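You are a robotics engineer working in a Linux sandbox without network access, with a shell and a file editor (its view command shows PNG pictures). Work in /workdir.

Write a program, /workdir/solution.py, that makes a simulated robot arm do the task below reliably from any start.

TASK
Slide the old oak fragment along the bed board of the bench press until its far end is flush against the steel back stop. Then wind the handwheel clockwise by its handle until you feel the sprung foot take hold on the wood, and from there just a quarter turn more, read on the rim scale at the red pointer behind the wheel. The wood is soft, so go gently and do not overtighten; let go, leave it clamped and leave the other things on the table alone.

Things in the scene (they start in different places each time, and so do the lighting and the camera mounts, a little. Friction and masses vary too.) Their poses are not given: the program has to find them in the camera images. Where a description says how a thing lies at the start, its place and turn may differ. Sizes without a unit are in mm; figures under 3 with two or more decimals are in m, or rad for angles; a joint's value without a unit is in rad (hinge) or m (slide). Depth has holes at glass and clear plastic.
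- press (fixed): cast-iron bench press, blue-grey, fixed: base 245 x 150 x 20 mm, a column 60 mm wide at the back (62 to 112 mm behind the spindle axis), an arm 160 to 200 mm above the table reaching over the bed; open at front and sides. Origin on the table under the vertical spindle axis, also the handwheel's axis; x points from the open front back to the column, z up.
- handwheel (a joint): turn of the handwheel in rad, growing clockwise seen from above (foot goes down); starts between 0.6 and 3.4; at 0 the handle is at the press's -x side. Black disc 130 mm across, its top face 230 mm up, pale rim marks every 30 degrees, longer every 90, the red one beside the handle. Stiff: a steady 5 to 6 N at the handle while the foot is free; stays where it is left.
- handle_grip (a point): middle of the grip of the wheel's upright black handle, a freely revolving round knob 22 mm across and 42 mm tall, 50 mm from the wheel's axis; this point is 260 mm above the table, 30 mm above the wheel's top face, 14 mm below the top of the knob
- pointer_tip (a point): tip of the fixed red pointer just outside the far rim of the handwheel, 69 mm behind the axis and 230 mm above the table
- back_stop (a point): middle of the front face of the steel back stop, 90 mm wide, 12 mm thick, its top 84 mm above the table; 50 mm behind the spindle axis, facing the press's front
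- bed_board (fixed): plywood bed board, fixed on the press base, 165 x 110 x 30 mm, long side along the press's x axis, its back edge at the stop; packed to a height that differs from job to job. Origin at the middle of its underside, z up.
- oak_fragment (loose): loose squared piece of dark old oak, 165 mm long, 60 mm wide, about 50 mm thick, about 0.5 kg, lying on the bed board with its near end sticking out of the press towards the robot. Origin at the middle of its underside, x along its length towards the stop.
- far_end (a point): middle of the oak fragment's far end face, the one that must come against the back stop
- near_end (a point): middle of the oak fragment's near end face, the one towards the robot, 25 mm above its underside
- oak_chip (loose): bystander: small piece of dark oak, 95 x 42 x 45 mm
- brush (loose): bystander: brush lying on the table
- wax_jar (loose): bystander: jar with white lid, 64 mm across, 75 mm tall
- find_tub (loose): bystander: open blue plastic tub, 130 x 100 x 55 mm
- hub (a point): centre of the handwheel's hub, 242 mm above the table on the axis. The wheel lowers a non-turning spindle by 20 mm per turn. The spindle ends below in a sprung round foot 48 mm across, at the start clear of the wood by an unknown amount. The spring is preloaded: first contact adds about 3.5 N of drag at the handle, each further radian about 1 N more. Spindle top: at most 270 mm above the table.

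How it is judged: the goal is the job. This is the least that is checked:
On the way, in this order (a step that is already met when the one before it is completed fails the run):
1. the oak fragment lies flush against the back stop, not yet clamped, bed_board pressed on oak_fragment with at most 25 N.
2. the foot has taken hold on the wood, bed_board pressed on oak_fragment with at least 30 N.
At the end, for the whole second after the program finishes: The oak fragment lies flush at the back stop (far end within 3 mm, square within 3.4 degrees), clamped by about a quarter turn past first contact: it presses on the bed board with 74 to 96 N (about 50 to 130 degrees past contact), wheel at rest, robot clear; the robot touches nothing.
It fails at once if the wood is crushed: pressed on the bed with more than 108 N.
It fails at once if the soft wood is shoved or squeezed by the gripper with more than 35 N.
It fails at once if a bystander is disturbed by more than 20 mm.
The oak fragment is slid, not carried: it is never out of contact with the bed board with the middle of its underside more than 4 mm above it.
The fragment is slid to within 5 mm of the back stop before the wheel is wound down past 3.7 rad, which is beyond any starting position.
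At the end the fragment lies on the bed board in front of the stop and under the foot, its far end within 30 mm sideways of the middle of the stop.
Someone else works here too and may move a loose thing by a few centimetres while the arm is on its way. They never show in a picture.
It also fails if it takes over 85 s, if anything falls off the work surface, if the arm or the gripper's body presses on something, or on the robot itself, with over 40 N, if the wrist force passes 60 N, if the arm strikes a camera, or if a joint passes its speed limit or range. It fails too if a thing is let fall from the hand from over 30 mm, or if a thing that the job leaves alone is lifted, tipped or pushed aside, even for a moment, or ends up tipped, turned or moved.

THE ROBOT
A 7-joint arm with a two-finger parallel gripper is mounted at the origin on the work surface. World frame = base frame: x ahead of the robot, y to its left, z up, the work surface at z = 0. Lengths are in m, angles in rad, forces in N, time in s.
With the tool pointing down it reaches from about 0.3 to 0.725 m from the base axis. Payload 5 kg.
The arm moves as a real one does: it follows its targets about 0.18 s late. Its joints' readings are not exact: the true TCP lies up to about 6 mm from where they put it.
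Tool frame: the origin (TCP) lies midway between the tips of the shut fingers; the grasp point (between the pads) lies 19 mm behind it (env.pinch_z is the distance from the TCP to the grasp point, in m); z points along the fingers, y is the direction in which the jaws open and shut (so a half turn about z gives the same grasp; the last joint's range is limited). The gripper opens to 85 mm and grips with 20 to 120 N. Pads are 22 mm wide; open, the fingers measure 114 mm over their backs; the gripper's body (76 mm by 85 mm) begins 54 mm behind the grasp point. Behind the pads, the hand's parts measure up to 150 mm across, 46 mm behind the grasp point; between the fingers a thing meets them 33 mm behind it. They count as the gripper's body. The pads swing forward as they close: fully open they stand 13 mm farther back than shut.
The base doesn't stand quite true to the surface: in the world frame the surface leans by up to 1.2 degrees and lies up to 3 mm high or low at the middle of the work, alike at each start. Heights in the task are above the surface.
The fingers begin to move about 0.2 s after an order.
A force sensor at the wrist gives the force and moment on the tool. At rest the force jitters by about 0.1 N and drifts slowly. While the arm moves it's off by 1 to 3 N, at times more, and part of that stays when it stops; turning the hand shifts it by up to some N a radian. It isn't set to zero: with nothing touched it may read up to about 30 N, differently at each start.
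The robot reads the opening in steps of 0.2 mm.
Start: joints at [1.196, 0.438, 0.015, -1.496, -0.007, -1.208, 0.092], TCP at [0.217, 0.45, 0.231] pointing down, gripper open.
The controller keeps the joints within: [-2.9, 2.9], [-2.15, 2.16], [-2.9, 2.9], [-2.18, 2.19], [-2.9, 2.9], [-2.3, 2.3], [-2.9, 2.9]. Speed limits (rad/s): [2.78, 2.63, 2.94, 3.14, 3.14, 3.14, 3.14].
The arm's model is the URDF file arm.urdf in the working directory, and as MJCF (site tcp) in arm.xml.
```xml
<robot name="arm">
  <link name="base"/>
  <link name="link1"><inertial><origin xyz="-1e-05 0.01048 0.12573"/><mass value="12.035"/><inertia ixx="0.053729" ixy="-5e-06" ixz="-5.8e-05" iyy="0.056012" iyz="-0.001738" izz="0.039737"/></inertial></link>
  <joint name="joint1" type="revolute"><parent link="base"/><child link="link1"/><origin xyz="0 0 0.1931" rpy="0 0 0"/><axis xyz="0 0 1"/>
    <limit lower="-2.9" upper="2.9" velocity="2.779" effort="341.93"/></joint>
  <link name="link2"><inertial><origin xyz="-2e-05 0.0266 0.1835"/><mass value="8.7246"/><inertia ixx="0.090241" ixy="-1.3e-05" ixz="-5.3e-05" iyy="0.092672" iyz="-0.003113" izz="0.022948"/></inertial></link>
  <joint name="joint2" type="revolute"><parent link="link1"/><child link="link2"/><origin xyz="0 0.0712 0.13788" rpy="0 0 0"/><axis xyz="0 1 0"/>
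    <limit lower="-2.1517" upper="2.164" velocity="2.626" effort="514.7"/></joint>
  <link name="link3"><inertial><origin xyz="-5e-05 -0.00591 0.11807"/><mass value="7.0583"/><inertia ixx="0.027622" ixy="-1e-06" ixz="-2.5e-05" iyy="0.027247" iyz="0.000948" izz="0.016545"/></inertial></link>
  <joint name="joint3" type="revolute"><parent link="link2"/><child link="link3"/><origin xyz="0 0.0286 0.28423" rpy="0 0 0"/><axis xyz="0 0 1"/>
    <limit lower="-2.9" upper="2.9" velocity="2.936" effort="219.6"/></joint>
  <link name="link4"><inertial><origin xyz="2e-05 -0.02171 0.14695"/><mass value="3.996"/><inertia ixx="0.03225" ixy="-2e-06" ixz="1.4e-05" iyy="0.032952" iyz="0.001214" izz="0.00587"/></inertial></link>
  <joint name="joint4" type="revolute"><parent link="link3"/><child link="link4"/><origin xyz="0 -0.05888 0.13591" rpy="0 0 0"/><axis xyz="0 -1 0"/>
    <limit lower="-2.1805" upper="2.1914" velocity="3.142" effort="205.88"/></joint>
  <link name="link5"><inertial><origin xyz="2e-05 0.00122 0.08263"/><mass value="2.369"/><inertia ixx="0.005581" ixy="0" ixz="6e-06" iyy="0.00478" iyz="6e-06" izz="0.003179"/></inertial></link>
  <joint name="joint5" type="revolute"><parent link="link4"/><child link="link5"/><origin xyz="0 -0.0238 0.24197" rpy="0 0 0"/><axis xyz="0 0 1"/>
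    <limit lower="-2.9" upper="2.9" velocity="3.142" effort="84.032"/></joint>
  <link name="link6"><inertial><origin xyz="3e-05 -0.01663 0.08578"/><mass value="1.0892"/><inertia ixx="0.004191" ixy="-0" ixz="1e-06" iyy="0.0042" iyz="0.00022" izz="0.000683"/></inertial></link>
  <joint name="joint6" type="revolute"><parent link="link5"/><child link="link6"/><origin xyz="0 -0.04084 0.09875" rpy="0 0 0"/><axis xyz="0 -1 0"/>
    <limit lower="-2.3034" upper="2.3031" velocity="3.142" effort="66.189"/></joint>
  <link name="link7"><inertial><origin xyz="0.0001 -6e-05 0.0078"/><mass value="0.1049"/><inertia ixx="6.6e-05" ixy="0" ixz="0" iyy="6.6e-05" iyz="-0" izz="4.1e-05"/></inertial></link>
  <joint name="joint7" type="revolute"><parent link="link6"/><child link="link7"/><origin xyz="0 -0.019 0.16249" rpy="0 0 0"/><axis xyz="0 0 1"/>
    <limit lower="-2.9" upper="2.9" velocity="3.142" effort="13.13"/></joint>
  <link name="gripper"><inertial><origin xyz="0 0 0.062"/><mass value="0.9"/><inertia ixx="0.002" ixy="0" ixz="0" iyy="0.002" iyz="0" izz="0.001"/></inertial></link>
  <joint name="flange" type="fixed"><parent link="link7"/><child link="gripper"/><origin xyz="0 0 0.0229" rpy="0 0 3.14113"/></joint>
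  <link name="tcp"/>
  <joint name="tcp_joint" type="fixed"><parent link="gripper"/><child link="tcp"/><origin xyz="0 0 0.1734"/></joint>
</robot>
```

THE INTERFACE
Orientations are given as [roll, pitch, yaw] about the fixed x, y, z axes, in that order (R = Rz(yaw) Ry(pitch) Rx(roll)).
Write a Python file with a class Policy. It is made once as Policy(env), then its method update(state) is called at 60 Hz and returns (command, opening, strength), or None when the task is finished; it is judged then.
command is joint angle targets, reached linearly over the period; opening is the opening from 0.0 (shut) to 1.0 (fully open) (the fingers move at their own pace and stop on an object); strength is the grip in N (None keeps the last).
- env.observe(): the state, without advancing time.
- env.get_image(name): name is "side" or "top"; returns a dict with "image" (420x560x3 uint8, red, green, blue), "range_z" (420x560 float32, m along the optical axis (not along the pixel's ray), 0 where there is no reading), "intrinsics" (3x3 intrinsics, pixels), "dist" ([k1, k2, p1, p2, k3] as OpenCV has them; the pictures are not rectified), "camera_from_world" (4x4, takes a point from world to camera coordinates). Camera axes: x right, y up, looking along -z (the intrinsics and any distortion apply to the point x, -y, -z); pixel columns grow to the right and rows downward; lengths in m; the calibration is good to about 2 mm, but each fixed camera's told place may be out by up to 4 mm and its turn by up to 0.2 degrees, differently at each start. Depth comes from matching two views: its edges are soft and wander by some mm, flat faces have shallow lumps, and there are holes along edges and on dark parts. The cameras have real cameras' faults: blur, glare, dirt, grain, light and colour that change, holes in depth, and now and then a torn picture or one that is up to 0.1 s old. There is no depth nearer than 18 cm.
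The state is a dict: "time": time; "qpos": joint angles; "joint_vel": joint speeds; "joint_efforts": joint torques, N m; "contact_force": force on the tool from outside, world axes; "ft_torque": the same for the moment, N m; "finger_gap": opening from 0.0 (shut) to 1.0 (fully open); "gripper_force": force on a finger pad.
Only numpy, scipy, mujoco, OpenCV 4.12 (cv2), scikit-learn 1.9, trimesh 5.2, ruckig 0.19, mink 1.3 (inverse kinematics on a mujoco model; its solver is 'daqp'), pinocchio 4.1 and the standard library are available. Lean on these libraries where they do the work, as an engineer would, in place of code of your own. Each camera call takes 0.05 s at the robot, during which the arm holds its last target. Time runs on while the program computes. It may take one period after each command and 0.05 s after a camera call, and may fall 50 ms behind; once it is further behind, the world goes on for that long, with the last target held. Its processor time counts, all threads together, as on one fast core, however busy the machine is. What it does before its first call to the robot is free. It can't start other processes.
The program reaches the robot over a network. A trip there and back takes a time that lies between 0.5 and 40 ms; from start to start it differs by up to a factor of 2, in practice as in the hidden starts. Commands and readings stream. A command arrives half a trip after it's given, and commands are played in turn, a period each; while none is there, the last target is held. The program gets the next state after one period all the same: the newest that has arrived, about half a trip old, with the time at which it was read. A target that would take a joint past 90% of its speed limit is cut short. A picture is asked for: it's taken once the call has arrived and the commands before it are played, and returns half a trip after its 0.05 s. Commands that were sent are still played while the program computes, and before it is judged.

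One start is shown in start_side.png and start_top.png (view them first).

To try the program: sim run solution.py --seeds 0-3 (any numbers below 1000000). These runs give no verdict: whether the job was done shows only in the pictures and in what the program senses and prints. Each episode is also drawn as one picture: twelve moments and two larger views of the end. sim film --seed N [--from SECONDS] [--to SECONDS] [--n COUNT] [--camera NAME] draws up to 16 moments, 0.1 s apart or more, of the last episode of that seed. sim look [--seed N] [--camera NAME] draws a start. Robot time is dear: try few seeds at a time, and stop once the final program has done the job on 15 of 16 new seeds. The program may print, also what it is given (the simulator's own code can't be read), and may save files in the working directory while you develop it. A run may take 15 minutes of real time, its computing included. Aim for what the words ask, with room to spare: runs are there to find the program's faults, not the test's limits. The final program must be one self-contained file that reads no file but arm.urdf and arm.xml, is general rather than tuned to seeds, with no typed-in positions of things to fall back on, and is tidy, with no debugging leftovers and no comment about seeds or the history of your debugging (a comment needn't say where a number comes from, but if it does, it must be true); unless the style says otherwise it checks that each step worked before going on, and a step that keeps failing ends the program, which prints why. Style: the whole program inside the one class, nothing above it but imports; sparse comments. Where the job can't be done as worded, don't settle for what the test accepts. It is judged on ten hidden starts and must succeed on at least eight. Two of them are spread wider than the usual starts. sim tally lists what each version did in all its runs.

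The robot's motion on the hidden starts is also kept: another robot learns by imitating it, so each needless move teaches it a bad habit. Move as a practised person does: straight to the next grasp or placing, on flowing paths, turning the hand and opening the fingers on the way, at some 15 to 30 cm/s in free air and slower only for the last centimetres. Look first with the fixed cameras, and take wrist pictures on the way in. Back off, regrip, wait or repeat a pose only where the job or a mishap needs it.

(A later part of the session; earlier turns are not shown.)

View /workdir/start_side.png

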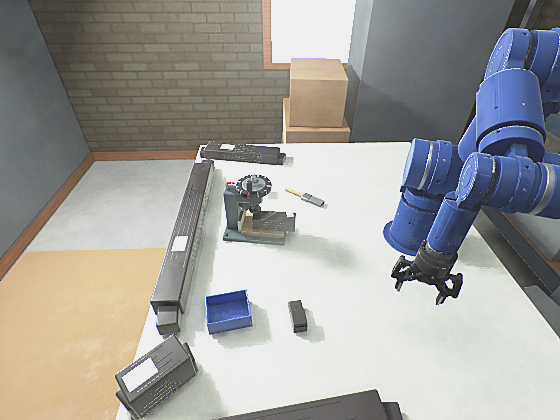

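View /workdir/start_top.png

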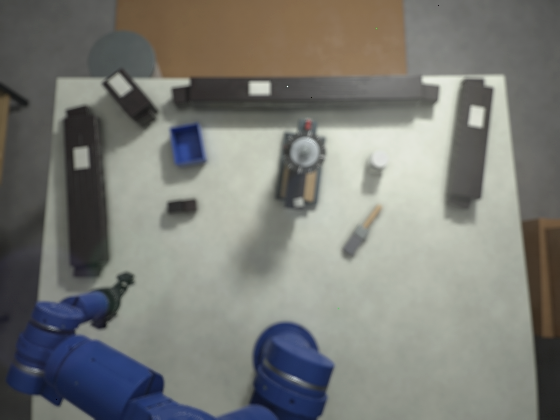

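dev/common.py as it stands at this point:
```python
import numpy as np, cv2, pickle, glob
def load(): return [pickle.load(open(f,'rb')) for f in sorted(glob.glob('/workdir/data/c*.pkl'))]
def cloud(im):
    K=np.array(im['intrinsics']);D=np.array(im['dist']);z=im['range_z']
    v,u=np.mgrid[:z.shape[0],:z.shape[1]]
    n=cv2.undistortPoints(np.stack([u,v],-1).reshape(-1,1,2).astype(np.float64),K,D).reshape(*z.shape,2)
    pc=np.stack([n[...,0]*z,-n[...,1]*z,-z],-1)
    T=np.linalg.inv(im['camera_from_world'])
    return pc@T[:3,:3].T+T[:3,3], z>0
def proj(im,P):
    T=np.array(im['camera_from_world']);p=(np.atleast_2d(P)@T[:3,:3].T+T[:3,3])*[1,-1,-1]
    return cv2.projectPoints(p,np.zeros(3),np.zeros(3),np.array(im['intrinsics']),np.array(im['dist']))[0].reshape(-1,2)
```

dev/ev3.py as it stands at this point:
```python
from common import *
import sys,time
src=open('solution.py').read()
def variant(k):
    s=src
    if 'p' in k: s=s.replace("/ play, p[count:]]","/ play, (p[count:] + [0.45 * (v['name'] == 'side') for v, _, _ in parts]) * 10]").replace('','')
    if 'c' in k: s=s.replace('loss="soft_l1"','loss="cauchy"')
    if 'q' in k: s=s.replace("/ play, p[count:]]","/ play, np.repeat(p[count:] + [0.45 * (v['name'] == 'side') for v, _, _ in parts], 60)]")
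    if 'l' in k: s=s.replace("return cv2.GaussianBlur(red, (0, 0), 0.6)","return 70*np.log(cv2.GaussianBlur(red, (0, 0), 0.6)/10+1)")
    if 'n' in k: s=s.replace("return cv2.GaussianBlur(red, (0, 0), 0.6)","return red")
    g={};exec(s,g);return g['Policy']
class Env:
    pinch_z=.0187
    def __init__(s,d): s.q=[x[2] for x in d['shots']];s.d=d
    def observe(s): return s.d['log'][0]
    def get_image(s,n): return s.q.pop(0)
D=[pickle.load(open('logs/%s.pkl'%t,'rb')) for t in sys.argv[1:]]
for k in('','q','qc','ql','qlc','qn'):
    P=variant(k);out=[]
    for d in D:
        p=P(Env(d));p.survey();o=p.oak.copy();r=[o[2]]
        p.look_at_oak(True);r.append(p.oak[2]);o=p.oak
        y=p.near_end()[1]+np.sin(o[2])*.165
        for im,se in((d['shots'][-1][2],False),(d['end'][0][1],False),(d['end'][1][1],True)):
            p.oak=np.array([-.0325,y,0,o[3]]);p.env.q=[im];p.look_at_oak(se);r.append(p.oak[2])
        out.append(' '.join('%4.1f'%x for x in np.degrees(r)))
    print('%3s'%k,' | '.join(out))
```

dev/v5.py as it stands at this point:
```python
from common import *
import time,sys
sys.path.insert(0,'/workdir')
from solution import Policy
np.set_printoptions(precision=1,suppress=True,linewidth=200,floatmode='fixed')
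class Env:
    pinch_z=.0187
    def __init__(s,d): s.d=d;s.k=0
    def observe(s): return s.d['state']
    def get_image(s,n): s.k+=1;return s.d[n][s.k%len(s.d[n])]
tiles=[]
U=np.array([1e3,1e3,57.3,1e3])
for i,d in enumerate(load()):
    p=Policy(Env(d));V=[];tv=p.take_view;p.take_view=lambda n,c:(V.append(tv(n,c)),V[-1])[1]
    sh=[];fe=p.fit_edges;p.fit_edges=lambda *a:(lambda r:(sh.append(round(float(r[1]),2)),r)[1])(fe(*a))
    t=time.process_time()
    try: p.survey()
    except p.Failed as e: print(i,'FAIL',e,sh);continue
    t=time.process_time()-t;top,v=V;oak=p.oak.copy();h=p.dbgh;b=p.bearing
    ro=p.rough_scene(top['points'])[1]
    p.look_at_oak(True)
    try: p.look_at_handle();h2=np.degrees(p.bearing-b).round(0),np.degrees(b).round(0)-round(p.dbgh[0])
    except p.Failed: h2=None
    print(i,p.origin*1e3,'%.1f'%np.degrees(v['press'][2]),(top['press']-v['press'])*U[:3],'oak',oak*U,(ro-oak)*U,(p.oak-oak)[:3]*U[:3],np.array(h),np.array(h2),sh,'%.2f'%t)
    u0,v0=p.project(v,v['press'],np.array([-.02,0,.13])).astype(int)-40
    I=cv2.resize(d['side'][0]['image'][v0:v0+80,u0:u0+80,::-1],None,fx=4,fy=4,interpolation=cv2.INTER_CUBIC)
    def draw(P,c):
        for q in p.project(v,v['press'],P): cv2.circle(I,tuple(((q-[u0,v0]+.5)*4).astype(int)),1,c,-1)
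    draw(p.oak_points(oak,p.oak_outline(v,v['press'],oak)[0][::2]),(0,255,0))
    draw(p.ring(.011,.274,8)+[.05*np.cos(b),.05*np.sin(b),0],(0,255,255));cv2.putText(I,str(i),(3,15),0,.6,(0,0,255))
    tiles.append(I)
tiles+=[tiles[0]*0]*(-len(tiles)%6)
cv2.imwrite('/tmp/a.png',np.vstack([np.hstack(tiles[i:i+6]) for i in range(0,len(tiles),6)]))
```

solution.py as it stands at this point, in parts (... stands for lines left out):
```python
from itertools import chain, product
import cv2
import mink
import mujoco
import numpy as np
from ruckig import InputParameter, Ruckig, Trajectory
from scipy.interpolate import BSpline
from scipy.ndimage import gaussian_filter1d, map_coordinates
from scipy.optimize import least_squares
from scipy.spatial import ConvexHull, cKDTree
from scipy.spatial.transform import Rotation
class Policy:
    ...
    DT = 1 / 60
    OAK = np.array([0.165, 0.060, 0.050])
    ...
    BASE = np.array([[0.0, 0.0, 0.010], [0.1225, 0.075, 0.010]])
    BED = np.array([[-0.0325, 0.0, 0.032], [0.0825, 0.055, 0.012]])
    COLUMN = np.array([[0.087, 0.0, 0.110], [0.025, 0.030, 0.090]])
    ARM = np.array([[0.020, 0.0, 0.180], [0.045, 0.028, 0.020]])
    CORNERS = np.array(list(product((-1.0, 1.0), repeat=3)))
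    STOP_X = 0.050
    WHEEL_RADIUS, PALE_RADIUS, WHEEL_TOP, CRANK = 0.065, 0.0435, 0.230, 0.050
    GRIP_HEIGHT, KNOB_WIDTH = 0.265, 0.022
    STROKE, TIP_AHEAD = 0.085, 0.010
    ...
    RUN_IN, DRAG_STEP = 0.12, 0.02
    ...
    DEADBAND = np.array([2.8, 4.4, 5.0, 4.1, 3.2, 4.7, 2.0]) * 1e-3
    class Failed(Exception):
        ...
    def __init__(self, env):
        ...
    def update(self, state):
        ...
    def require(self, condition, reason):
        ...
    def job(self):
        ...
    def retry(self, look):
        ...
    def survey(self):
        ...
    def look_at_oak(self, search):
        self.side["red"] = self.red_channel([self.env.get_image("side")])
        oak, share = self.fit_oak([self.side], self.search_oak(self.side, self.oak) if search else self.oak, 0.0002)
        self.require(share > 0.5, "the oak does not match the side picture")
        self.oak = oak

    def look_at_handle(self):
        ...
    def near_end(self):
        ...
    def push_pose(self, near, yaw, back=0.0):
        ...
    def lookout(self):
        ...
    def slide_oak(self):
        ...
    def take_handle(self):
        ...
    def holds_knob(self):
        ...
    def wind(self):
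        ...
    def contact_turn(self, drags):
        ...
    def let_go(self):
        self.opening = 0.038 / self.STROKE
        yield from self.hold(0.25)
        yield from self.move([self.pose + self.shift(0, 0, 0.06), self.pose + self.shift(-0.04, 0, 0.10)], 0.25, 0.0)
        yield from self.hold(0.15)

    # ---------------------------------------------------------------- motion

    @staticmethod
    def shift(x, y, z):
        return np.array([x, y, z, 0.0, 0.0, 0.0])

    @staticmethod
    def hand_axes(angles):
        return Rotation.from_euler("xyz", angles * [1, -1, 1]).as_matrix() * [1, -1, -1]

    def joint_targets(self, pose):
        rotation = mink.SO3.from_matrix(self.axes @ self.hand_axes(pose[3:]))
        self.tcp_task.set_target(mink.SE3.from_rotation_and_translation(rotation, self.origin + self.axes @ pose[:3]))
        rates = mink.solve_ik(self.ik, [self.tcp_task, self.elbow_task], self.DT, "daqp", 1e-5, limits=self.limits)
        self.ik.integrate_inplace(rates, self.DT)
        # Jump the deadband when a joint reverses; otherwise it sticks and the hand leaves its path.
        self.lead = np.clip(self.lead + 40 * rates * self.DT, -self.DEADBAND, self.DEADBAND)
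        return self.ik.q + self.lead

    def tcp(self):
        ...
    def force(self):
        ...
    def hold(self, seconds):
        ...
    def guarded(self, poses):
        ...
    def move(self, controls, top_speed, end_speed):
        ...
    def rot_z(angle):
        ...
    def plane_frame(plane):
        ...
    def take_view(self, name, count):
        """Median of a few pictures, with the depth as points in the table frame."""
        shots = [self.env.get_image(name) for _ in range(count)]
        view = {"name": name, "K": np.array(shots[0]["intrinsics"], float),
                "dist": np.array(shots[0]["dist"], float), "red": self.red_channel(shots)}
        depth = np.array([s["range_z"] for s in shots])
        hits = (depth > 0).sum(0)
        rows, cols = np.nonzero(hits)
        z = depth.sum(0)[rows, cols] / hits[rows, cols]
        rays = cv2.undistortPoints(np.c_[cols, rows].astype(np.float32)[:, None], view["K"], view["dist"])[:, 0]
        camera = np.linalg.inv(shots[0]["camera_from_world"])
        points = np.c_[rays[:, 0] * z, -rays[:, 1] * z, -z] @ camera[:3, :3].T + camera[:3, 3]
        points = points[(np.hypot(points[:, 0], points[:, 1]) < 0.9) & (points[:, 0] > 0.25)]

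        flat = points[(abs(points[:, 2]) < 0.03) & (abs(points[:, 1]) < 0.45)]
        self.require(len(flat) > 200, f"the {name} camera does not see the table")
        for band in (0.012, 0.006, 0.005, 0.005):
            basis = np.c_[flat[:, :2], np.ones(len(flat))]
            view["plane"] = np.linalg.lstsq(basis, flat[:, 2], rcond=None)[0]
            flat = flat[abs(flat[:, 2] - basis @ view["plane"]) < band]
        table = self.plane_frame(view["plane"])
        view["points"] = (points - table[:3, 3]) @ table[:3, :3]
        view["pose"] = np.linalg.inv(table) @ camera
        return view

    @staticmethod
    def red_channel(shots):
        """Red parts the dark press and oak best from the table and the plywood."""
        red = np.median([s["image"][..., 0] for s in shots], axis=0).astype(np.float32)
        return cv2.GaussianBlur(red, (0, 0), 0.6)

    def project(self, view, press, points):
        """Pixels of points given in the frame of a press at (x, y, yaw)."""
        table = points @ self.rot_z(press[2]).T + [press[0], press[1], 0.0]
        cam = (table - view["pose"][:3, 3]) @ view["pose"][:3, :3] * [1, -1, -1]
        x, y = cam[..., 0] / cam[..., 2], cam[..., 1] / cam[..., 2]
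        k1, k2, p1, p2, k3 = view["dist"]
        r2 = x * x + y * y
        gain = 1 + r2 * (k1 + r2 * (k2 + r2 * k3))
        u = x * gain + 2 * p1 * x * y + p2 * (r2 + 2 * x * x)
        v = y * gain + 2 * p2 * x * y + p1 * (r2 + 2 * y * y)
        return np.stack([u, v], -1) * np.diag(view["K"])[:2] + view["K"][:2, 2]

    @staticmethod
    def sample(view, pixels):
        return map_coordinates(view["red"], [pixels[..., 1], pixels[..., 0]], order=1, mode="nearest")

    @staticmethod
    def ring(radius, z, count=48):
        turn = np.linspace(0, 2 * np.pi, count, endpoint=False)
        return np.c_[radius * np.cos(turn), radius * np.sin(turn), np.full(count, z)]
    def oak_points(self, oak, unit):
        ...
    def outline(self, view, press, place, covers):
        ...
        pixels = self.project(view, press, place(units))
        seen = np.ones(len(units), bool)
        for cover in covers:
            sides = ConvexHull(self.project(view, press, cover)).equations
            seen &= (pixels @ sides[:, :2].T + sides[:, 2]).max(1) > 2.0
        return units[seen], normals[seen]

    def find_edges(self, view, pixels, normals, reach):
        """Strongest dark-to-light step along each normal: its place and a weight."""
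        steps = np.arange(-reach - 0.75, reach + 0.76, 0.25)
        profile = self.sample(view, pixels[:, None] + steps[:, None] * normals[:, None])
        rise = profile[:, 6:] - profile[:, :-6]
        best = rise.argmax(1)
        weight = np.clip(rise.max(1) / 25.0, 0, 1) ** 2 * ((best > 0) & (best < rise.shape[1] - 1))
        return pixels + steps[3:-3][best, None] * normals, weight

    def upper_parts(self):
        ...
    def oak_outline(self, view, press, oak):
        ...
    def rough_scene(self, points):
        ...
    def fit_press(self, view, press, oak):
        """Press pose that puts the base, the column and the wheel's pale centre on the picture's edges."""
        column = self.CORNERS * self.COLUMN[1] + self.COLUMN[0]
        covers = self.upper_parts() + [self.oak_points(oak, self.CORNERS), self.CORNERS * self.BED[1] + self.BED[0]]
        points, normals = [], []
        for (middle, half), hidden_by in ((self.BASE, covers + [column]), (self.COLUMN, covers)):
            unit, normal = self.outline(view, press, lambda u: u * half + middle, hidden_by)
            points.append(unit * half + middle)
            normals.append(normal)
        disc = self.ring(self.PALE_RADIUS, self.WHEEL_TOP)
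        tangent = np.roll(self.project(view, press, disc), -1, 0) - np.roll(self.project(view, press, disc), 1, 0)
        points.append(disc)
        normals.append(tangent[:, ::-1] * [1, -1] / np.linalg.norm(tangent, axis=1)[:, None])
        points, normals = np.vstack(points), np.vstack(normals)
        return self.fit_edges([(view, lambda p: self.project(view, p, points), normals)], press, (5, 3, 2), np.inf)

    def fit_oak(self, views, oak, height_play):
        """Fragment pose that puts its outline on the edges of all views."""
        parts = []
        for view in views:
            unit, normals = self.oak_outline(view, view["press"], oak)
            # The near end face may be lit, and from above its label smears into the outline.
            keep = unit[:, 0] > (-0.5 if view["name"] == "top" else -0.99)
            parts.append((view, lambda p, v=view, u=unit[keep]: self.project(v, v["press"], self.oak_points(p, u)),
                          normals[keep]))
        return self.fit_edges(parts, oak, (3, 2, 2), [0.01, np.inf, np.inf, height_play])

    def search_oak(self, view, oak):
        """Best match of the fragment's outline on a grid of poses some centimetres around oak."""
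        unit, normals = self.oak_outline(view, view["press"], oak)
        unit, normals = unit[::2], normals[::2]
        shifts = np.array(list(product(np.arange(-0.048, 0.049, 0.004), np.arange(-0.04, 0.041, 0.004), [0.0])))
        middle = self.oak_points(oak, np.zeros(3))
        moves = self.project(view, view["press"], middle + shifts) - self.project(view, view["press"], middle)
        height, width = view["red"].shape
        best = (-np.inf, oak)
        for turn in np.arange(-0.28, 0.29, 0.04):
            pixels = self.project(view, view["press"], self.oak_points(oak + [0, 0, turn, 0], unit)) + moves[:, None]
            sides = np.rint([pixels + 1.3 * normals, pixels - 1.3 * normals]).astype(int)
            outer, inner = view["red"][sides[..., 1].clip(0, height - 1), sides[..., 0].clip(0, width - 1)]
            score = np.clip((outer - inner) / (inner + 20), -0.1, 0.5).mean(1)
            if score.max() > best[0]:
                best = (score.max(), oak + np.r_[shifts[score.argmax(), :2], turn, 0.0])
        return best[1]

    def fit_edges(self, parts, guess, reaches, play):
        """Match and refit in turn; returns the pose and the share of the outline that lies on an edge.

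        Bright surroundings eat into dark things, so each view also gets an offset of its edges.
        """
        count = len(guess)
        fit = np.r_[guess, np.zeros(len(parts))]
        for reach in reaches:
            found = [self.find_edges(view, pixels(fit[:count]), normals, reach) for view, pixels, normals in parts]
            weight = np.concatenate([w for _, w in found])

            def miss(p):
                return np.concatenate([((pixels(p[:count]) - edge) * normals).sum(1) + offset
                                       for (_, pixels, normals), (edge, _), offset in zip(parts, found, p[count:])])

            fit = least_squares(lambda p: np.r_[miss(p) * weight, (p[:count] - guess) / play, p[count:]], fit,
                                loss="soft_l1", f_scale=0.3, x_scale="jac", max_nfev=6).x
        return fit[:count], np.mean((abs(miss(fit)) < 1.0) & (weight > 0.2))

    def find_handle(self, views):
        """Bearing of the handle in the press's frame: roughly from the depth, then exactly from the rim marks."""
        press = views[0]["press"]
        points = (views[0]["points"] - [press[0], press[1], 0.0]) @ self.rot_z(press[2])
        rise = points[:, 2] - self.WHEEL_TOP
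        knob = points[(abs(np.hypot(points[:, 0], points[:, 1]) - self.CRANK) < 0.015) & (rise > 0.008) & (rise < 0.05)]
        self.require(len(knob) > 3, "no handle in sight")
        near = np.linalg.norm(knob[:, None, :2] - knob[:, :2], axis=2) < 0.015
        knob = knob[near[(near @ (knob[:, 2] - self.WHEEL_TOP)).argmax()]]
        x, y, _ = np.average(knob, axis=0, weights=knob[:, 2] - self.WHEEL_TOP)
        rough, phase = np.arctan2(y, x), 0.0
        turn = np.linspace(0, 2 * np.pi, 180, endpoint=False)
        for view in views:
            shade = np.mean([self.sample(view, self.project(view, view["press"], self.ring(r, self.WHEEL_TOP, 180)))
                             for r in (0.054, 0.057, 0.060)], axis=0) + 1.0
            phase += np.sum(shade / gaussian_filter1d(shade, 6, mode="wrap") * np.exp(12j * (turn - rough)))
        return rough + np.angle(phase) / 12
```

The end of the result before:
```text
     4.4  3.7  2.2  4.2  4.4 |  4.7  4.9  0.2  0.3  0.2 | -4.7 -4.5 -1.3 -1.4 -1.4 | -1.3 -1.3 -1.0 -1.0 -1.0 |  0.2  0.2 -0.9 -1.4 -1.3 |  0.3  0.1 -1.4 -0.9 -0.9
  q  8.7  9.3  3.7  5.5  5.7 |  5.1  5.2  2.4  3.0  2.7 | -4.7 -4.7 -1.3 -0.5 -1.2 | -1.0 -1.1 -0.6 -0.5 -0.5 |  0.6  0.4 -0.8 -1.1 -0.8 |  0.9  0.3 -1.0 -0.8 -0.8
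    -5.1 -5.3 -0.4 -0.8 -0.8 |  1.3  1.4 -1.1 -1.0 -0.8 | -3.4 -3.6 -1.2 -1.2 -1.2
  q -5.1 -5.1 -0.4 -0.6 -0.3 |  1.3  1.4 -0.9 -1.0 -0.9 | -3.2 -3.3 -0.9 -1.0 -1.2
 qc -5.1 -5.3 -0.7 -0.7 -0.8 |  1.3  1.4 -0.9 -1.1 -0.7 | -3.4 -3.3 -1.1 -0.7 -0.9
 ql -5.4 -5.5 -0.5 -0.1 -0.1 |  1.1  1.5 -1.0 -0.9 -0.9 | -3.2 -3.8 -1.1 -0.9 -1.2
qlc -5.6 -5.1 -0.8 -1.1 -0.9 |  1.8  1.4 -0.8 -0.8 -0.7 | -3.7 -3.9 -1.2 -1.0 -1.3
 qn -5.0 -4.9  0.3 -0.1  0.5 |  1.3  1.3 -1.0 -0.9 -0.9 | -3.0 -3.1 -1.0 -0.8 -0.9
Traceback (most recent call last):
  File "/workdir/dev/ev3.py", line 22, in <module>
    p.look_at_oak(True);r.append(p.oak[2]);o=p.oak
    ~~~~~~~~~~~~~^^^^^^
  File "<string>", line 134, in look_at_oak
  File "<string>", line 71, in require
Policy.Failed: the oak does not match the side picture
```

```bash
cd /workdir; cat > dev/z2.py <<'E'
from common import *
T=[]
for t in('7458','736356'):
    d=pickle.load(open('logs/%s.pkl'%t,'rb'));row=[]
    for im in(d['shots'][-2][2],d['shots'][-1][2]):
        u,v=proj(im,d['origin']+[-.045,0,.06])[0].astype(int)
        I=im['image'][v-22:v+24,u-38:u+38,::-1].astype(float)
        row.append(cv2.resize((255*(I/160)**.7).clip(0,255).astype(np.uint8),None,fx=12,fy=12,interpolation=cv2.INTER_NEAREST))
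    T.append(np.hstack(row))
cv2.imwrite('/tmp/a.png',np.vstack(T))
E
python dev/z2.py
```

View /tmp/a.png

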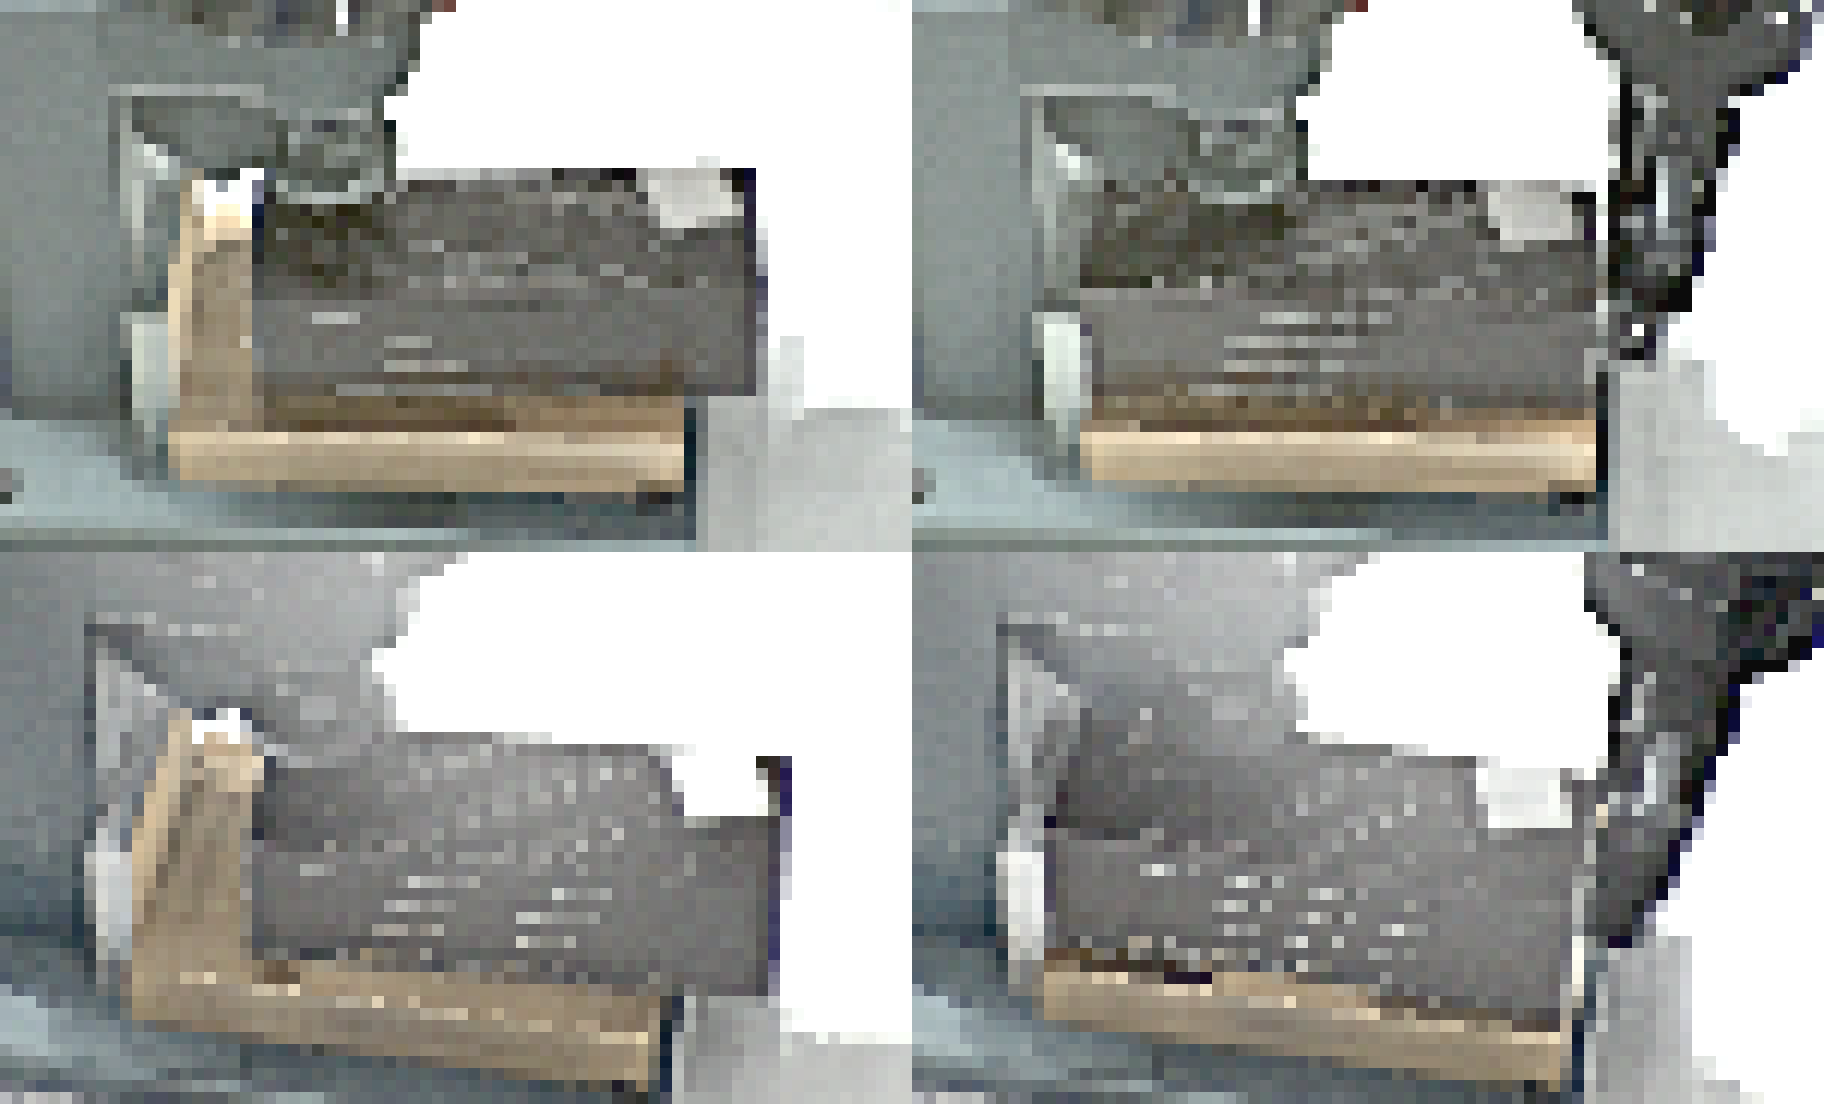

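```bash
cd /workdir; python - <<'E'
s=open('dev/ev3.py').read()
a=s.index("    if 'p' in k");b=s.index("    g={}")
s=s[:a]+'''    if k:
        s=s.replace("red = np.median([s[\\"image\\"][..., 0] for s in shots], axis=0).astype(np.float32)","im = np.log(np.median([s['image'] for s in shots], axis=0).astype(np.float32)+%d); red=70*(im[...,0]+%f*(im[...,0]-im[...,2]))"%k)
'''+s[b:]
s=s.replace("('','q','qc','ql','qlc','qn')","(None,(15,1),(15,2),(15,3),(30,2),(30,3),(60,3))").replace("'%3s'%k","'%8s'%str(k)")
open('dev/ev3.py','w').write(s)
E
export OMP_NUM_THREADS=1; python dev/ev3.py 7458 736356 913144 173224 927480 406941; python dev/ev3.py 378621 491862 221262
```

```text
    None  4.4  3.7  2.2  4.2  4.4 |  4.7  4.9  0.2  0.3  0.2 | -4.7 -4.5 -1.3 -1.4 -1.4 | -1.3 -1.3 -1.0 -1.0 -1.0 |  0.2  0.2 -0.9 -1.4 -1.3 |  0.3  0.1 -1.4 -0.9 -0.9
    None -5.1 -5.3 -0.4 -0.8 -0.8 |  1.3  1.4 -1.1 -1.0 -0.8 | -3.4 -3.6 -1.2 -1.2 -1.2
 (15, 1) -5.4 -5.3 -0.5  0.4 -0.0 |  0.8  0.8 -1.3 -1.3 -1.2 | -3.4 -3.7 -1.2 -1.2 -1.4
 (15, 2) -5.3 -5.2 -0.3 -0.2 -0.4 |  0.8  0.4 -1.2 -1.4 -1.3 | -3.4 -3.6 -1.3 -1.3 -1.5
 (15, 3) -5.2 -5.0 -0.4 -0.2 -0.3 |  0.9  0.2 -1.4 -1.7 -1.4 | -3.7 -3.6 -1.3 -1.3 -1.7
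 (30, 2) -5.3 -5.3 -0.5  0.2 -0.0 |  0.6  0.5 -1.4 -1.5 -1.3 | -3.6 -3.5 -1.2 -1.2 -1.2
 (30, 3) -5.1 -5.1 -0.4 -0.2 -0.3 |  1.1  0.3 -1.3 -1.5 -1.4 | -3.7 -3.6 -1.0 -1.2 -1.5
 (60, 3) -5.2 -5.1 -0.4  0.5  0.1 |  0.7  0.6 -1.2 -1.4 -1.3 | -3.8 -3.6 -1.1 -1.1 -1.2
Traceback (most recent call last):
  File "/workdir/dev/ev3.py", line 18, in <module>
    p=P(Env(d));p.survey();o=p.oak.copy();r=[o[2]]
                ~~~~~~~~^^
  File "<string>", line 119, in survey
  File "<string>", line 71, in require
Policy.Failed: the press does not match the top picture
```

```bash
cd /workdir; python - <<'E'
s=open('solution.py').read()
a=s.index("    @staticmethod\n    def red_channel");b=s.index("    def project(")
s=s[:a]+'''    @staticmethod
    def shades(shots):
        """Red sets off the press; "tan" also tells the oak from plywood that lies in deep shadow."""
        image = np.median([s["image"][..., ::2] for s in shots], axis=0).astype(np.float32)
        red, blue = cv2.split(cv2.GaussianBlur(image, (0, 0), 0.6))
        return {"red": red, "tan": 70 * (3 * np.log(red + 30) - 2 * np.log(blue + 30))}

'''+s[b:]
s=s.replace('"red": self.red_channel(shots)}','**self.shades(shots)}')
s=s.replace('self.side["red"] = self.red_channel([self.env.get_image("side")])','self.side.update(self.shades([self.env.get_image("side")]))')
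s=s.replace('''def sample(view, pixels):
        return map_coordinates(view["red"],''','''def sample(image, pixels):
        return map_coordinates(image,''')
s=s.replace('def find_edges(self, view,','def find_edges(self, image,').replace('profile = self.sample(view,','profile = self.sample(image,')
s=s.replace('self.fit_edges([(view, lambda','self.fit_edges([(view["red"], lambda')
s=s.replace('''            parts.append((view, lambda p, v=view, u=unit[keep]: self.project(v, v["press"], self.oak_points(p, u)),
                          normals[keep]))''','''            parts.append((view["tan"], lambda p, v=view, u=unit[keep]: self.project(v, v["press"], self.oak_points(p, u)),
                          normals[keep]))''')
s=s.replace('[self.find_edges(view, pixels(fit[:count]), normals, reach) for view, pixels','[self.find_edges(image, pixels(fit[:count]), normals, reach) for image, pixels')
s=s.replace('self.sample(view, self.project(','self.sample(view["red"], self.project(')
s=s.replace('''outer, inner = view["red"][''','''outer, inner = view["tan"][''').replace('np.clip((outer - inner) / (inner + 20), -0.1, 0.5)','np.clip(outer - inner, -6.0, 30.0)').replace('width = view["red"]','width = view["tan"]')
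open('solution.py','w').write(s)
s=open('dev/ev3.py').read()
a=s.index("    if k:");b=s.index("    g={}")
s=s[:a]+'''    s=s.replace("(3 * np.log(red + 30) - 2 * np.log(blue + 30))","((1+%f) * np.log(red + %d) - %f * np.log(blue + %d))"%(k[1],k[0],k[1],k[0]))
'''+s[b:]
s=s.replace("None,","")
open('dev/ev3.py','w').write(s)
E
export OMP_NUM_THREADS=1; python dev/ev3.py 7458 736356 913144 173224 927480 406941
sed -i 's/h=p.dbgh;/h=0;/; s/,np.degrees(b).round(0)-round(p.dbgh\[0\])//' dev/v5.py; python dev/v5.py
python - <<'E'
import sys,pickle;sys.path[:0]=['.','dev']
from solution import *
class Env:
    pinch_z=.0187
    def __init__(s,d): s.q=[x[2] for x in d['shots']];s.d=d
    def observe(s): return s.d['log'][0]
    def get_image(s,n): return s.q.pop(0)
for t in '7458 736356 913144 173224 927480 406941'.split():
    p=Policy(Env(pickle.load(open('logs/%s.pkl'%t,'rb'))));V=[p.take_view('top',3),p.take_view('side',3)];pr,o=p.rough_scene(V[0]['points'])
    print(t,[((p.fit_press(v,pr,o)[0]-pr).round(4)*[1e3,1e3,57],p.fit_press(v,pr,o)[1].round(2)) for v in V])
E
```

```text
 (15, 1)  8.1  8.5  5.2  5.7  5.8 |  4.1  4.1  0.1  0.5  0.5 | -4.9 -4.7 -1.4 -1.5 -1.6 | -1.8 -1.6 -1.1 -1.0 -1.0 |  0.2  0.1 -1.2 -1.6 -1.7 |  0.1 -0.4 -1.4 -1.4 -1.1
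 (15, 2)  4.2  3.9  5.9  6.1  6.1 |  4.1  3.9 -0.1  0.7  0.4 | -4.9 -4.9 -1.3 -1.6 -1.4 | -1.8 -1.8 -1.1 -1.0 -1.0 |  0.1  0.1 -1.2 -1.4 -1.5 | -0.0 -0.6 -1.6 -1.5 -0.9
 (15, 3)  2.3  2.2 -1.3 -0.9 -1.0 |  4.2  4.1 -0.6  0.2 -0.3 | -4.7 -5.0 -1.4 -1.5 -1.6 | -1.5 -1.7 -1.1 -1.0 -0.9 |  0.3  0.1 -1.1 -1.5 -1.5 |  0.2 -0.6 -1.6 -1.4 -1.1
 (30, 2)  8.1  9.1  5.6  5.9  5.8 |  4.0  4.0  0.3  0.8  0.7 | -4.9 -4.8 -1.3 -1.6 -1.5 | -1.9 -1.7 -1.1 -1.0 -0.9 |  0.2  0.1 -1.3 -1.5 -1.5 | -0.0 -0.6 -1.6 -1.3 -1.0
 (30, 3)  2.2  1.8  5.7  6.0  6.0 |  3.9  4.0  0.0  0.2  0.4 | -4.7 -5.0 -1.5 -1.6 -1.6 | -1.9 -1.8 -0.9 -0.9 -0.9 |  0.2  0.3 -1.0 -1.5 -1.6 |  0.1 -0.6 -1.7 -1.3 -1.0
 (60, 3)  7.5  9.4  5.5  5.9  6.1 |  4.0  3.9  0.5  0.8  0.3 | -4.8 -5.0 -1.5 -1.7 -1.5 | -2.0 -1.7 -0.9 -1.0 -1.0 |  0.2  0.1 -1.2 -1.5 -1.6 |  0.1 -0.5 -1.8 -1.3 -1.2
0 [583.6 -52.8  -2.5] 2.4 [-3.7 -4.7 -0.0] oak [-59.8  -8.0   0.2  42.2] [4.4 2.3 8.2 0.7] [-0.5  0.1 -0.4] 0 -0.0 [0.88, 0.8, 0.86, 0.98] 0.23
1 [638.9 -84.0  -3.8] -14.0 [ 3.0 -6.5  0.3] oak [-62.2   6.5  -5.3  42.6] [3.7 2.6 0.8 2.4] [ 0.2  0.1 -0.0] 0 0.0 [0.75, 0.85, 0.89, 0.87] 0.22
2 [622.8 -10.4  -1.8] -11.8 [ 0.9 -4.5 -0.2] oak [-67.4  -0.3  -3.4  37.3] [ 3.1  8.7 -0.3  2.2] [-0.3  0.1 -0.2] 0 -0.0 [0.76, 0.88, 0.91, 0.97] 0.20
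3 [649.0  24.0  -8.4] 12.8 [-2.8  8.8 -0.2] oak [-66.3  -7.3   0.9  45.9] [ 9.3  2.9  1.6 -0.1] [ 0.3 -0.1 -0.1] 0 11.0 [0.83, 0.87, 0.91, 0.86] 0.20
4 [640.8 -67.5  -9.7] -11.9 [ 0.6  5.1 -0.4] oak [-56.0  -1.1  -0.1  44.1] [ 1.7  5.7 -1.1  1.9] [17.1  0.3 -0.2] 0 -0.0 [0.66, 0.88, 0.93, 0.8] 0.17
5 [597.4 -28.3  -3.5] -5.9 [-2.5  1.1 -0.1] oak [-73.4   9.9  -3.5  41.4] [ 4.9  5.5 -0.2  2.8] [0.3 0.0 0.4] 0 -0.0 [0.81, 0.74, 0.89, 0.79] 0.17
6 [621.8  72.7  -4.4] 10.3 [5.5 1.1 0.6] oak [-65.2  -0.8   2.5  42.1] [10.2  3.7  1.0 -0.1] [ 0.0  0.1 -0.1] 0 0.0 [0.71, 0.72, 0.85, 0.77] 0.19
7 [617.9 -33.2  -2.7] 2.9 [-1.7  1.7 -0.7] oak [-56.4  -7.7   2.0  42.8] [ 5.9  3.8 -2.2  4.0] [ 0.2  0.1 -0.2] 0 -0.0 [0.8, 0.86, 1.0, 1.0] 0.18
8 [576.4 122.8  -7.2] -12.7 [-1.5  0.4  0.4] oak [-59.5  -8.2  -2.5  42.3] [4.7 6.4 4.2 3.1] [-0.7  0.5 -0.1] 0 0.0 [0.77, 0.83, 0.83, 0.79] 0.18
9 [584.8   0.1  -1.0] -5.6 [ 5.4  8.7 -0.2] oak [-53.6  -6.8  -1.6  42.9] [ 2.6 -0.8 -0.6  2.9] [ 0.2  0.1 -0.2] 0 -0.0 [0.89, 0.9, 0.93, 0.89] 0.18
10 [637.5 124.7  -6.3] 0.2 [ 9.0  8.3 -0.1] oak [-61.7  -5.4   2.5  43.9] [0.7 1.7 1.5 3.0] [-0.1  0.1 -0.1] 0 -0.0 [0.67, 0.8, 0.98, 0.98] 0.18
11 [572.2 149.7  -2.6] -10.9 [1.7 1.2 0.8] oak [-59.7   7.9   0.8  45.2] [ 4.8 -0.4 -6.7 -0.3] [-0.2 -0.3 -0.1] 0 0.0 [0.89, 0.81, 0.73, 0.92] 0.18
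12 [606.7  34.5  -4.3] -0.6 [-0.7 -1.7 -0.3] oak [-69.1  -8.8  -5.4  40.9] [ 4.7 -1.0  3.0  1.1] [0.2 0.0 0.1] 0 -0.0 [0.9, 0.77, 0.9, 0.89] 0.19
13 [594.8  15.1  -2.0] 7.0 [-5.9 -4.1 -0.2] oak [-74.7   5.1  -3.0  40.0] [ 4.8  2.8 -2.3  3.6] [-0.1  0.3 -0.5] 0 0.0 [0.88, 0.82, 0.91, 0.91] 0.19
14 [626.2 -75.1  -4.7] -4.5 [-2.9  1.7 -0.0] oak [-65.3   0.7   0.8  40.2] [ 3.2  4.6 -0.1  1.2] [-0.0  0.0  0.1] 0 -0.0 [0.8, 0.79, 0.98, 0.95] 0.18
15 [605.7  11.2   1.7] -0.1 [-5.0  8.4  0.2] oak [-71.9  -3.6  -2.7  37.3] [ 6.5  4.9 -0.3  2.4] [-0.0  0.0 -0.2] 0 -0.0 [0.83, 0.78, 0.98, 0.98] 0.19
16 [605.0   2.2  -6.8] -5.1 [ 1.3 -4.5  0.1] oak [-62.9  10.1   0.9  39.3] [6.1 3.3 0.1 2.5] [0.4 0.2 0.1] 0 -0.0 [0.81, 0.8, 0.94, 0.94] 0.18
17 [ 539.6 -163.3   -3.2] 4.7 [-2.4  0.9 -0.2] oak [-75.6  -8.0   1.5  43.5] [11.7  9.3  0.6  2.3] [ 5.8 -0.1  0.6] 0 0.0 [0.77, 0.81, 0.73, 0.83] 0.19
18 [ 566.9 -152.5   -1.8] 3.7 [-2.6  6.0 -0.5] oak [-79.6   3.0   0.6  42.0] [13.6  4.4 -4.7  1.5] [3.6 0.2 0.5] 0 -0.0 [0.84, 0.85, 0.78, 0.91] 0.18
19 [ 597.6 -162.4   -2.2] 6.9 [-7.9 -1.8 -0.7] oak [-57.4  -6.1  -6.3  43.1] [ 7.3 -1.1 -1.9 -0.2] [-0.2  0.2  0.0] 0 -0.0 [0.6, 0.79, 0.79, 0.9] 0.19
20 [612.9  60.4  -5.0] 9.3 [-0.5  0.7 -0.3] oak [-72.6  -2.3  -3.5  41.7] [4.7 2.1 1.3 3.7] [0.1 0.2 0.1] 0 -0.0 [0.72, 0.8, 0.9, 0.96] 0.19
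21 [551.0 115.6  -0.6] -13.8 [ 2.8 11.3  0.5] oak [-67.0   3.8   3.9  43.2] [ 4.2  0.5 -2.2  4.2] [-0.2  0.1 -0.3] 0 0.0 [0.72, 0.87, 0.86, 0.88] 0.20
22 [ 626.6 -137.7   -7.7] -4.1 [ 3.6 -1.9  0.2] oak [-69.6   0.8  -2.1  44.6] [ 2.7  2.1 -1.6  3.7] [0.4 0.2 0.6] 0 0.0 [0.65, 0.8, 0.85, 0.99] 0.18
23 [613.3 171.5  -3.4] 12.8 [-3.1  5.5  0.6] oak [-69.0   2.8  -3.6  42.9] [ 7.8 -5.8  0.8 -0.1] [-0.3 -0.0 -0.2] 0 0.0 [0.78, 0.89, 0.77, 0.92] 0.19
7458 [(array([-1.2   ,  1.6   ,  0.7809]), np.float64(0.78)), (array([-7.3   , -4.9   ,  0.8664]), np.float64(0.81))]
736356 [(array([0.5   , 2.5   , 1.0431]), np.float64(0.91)), (array([0.9   , 6.1   , 0.3819]), np.float64(0.74))]
913144 [(array([-0.6   , -0.1   , -0.6954]), np.float64(0.77)), (array([  5.6   , -10.    ,  -0.7296]), np.float64(0.74))]
173224 [(array([ 2.1   ,  0.5   , -0.2736]), np.float64(0.79)), (array([ 7.4   ,  0.1   , -0.3933]), np.float64(0.86))]
927480 [(array([-1.2   ,  0.5   , -1.0887]), np.float64(0.63)), (array([10.    ,  1.9   ,  0.1482]), np.float64(0.86))]
406941 [(array([-0.6   ,  4.5   ,  1.8696]), np.float64(0.75)), (array([ 1.7   , -2.    ,  1.6986]), np.float64(0.85))]
```

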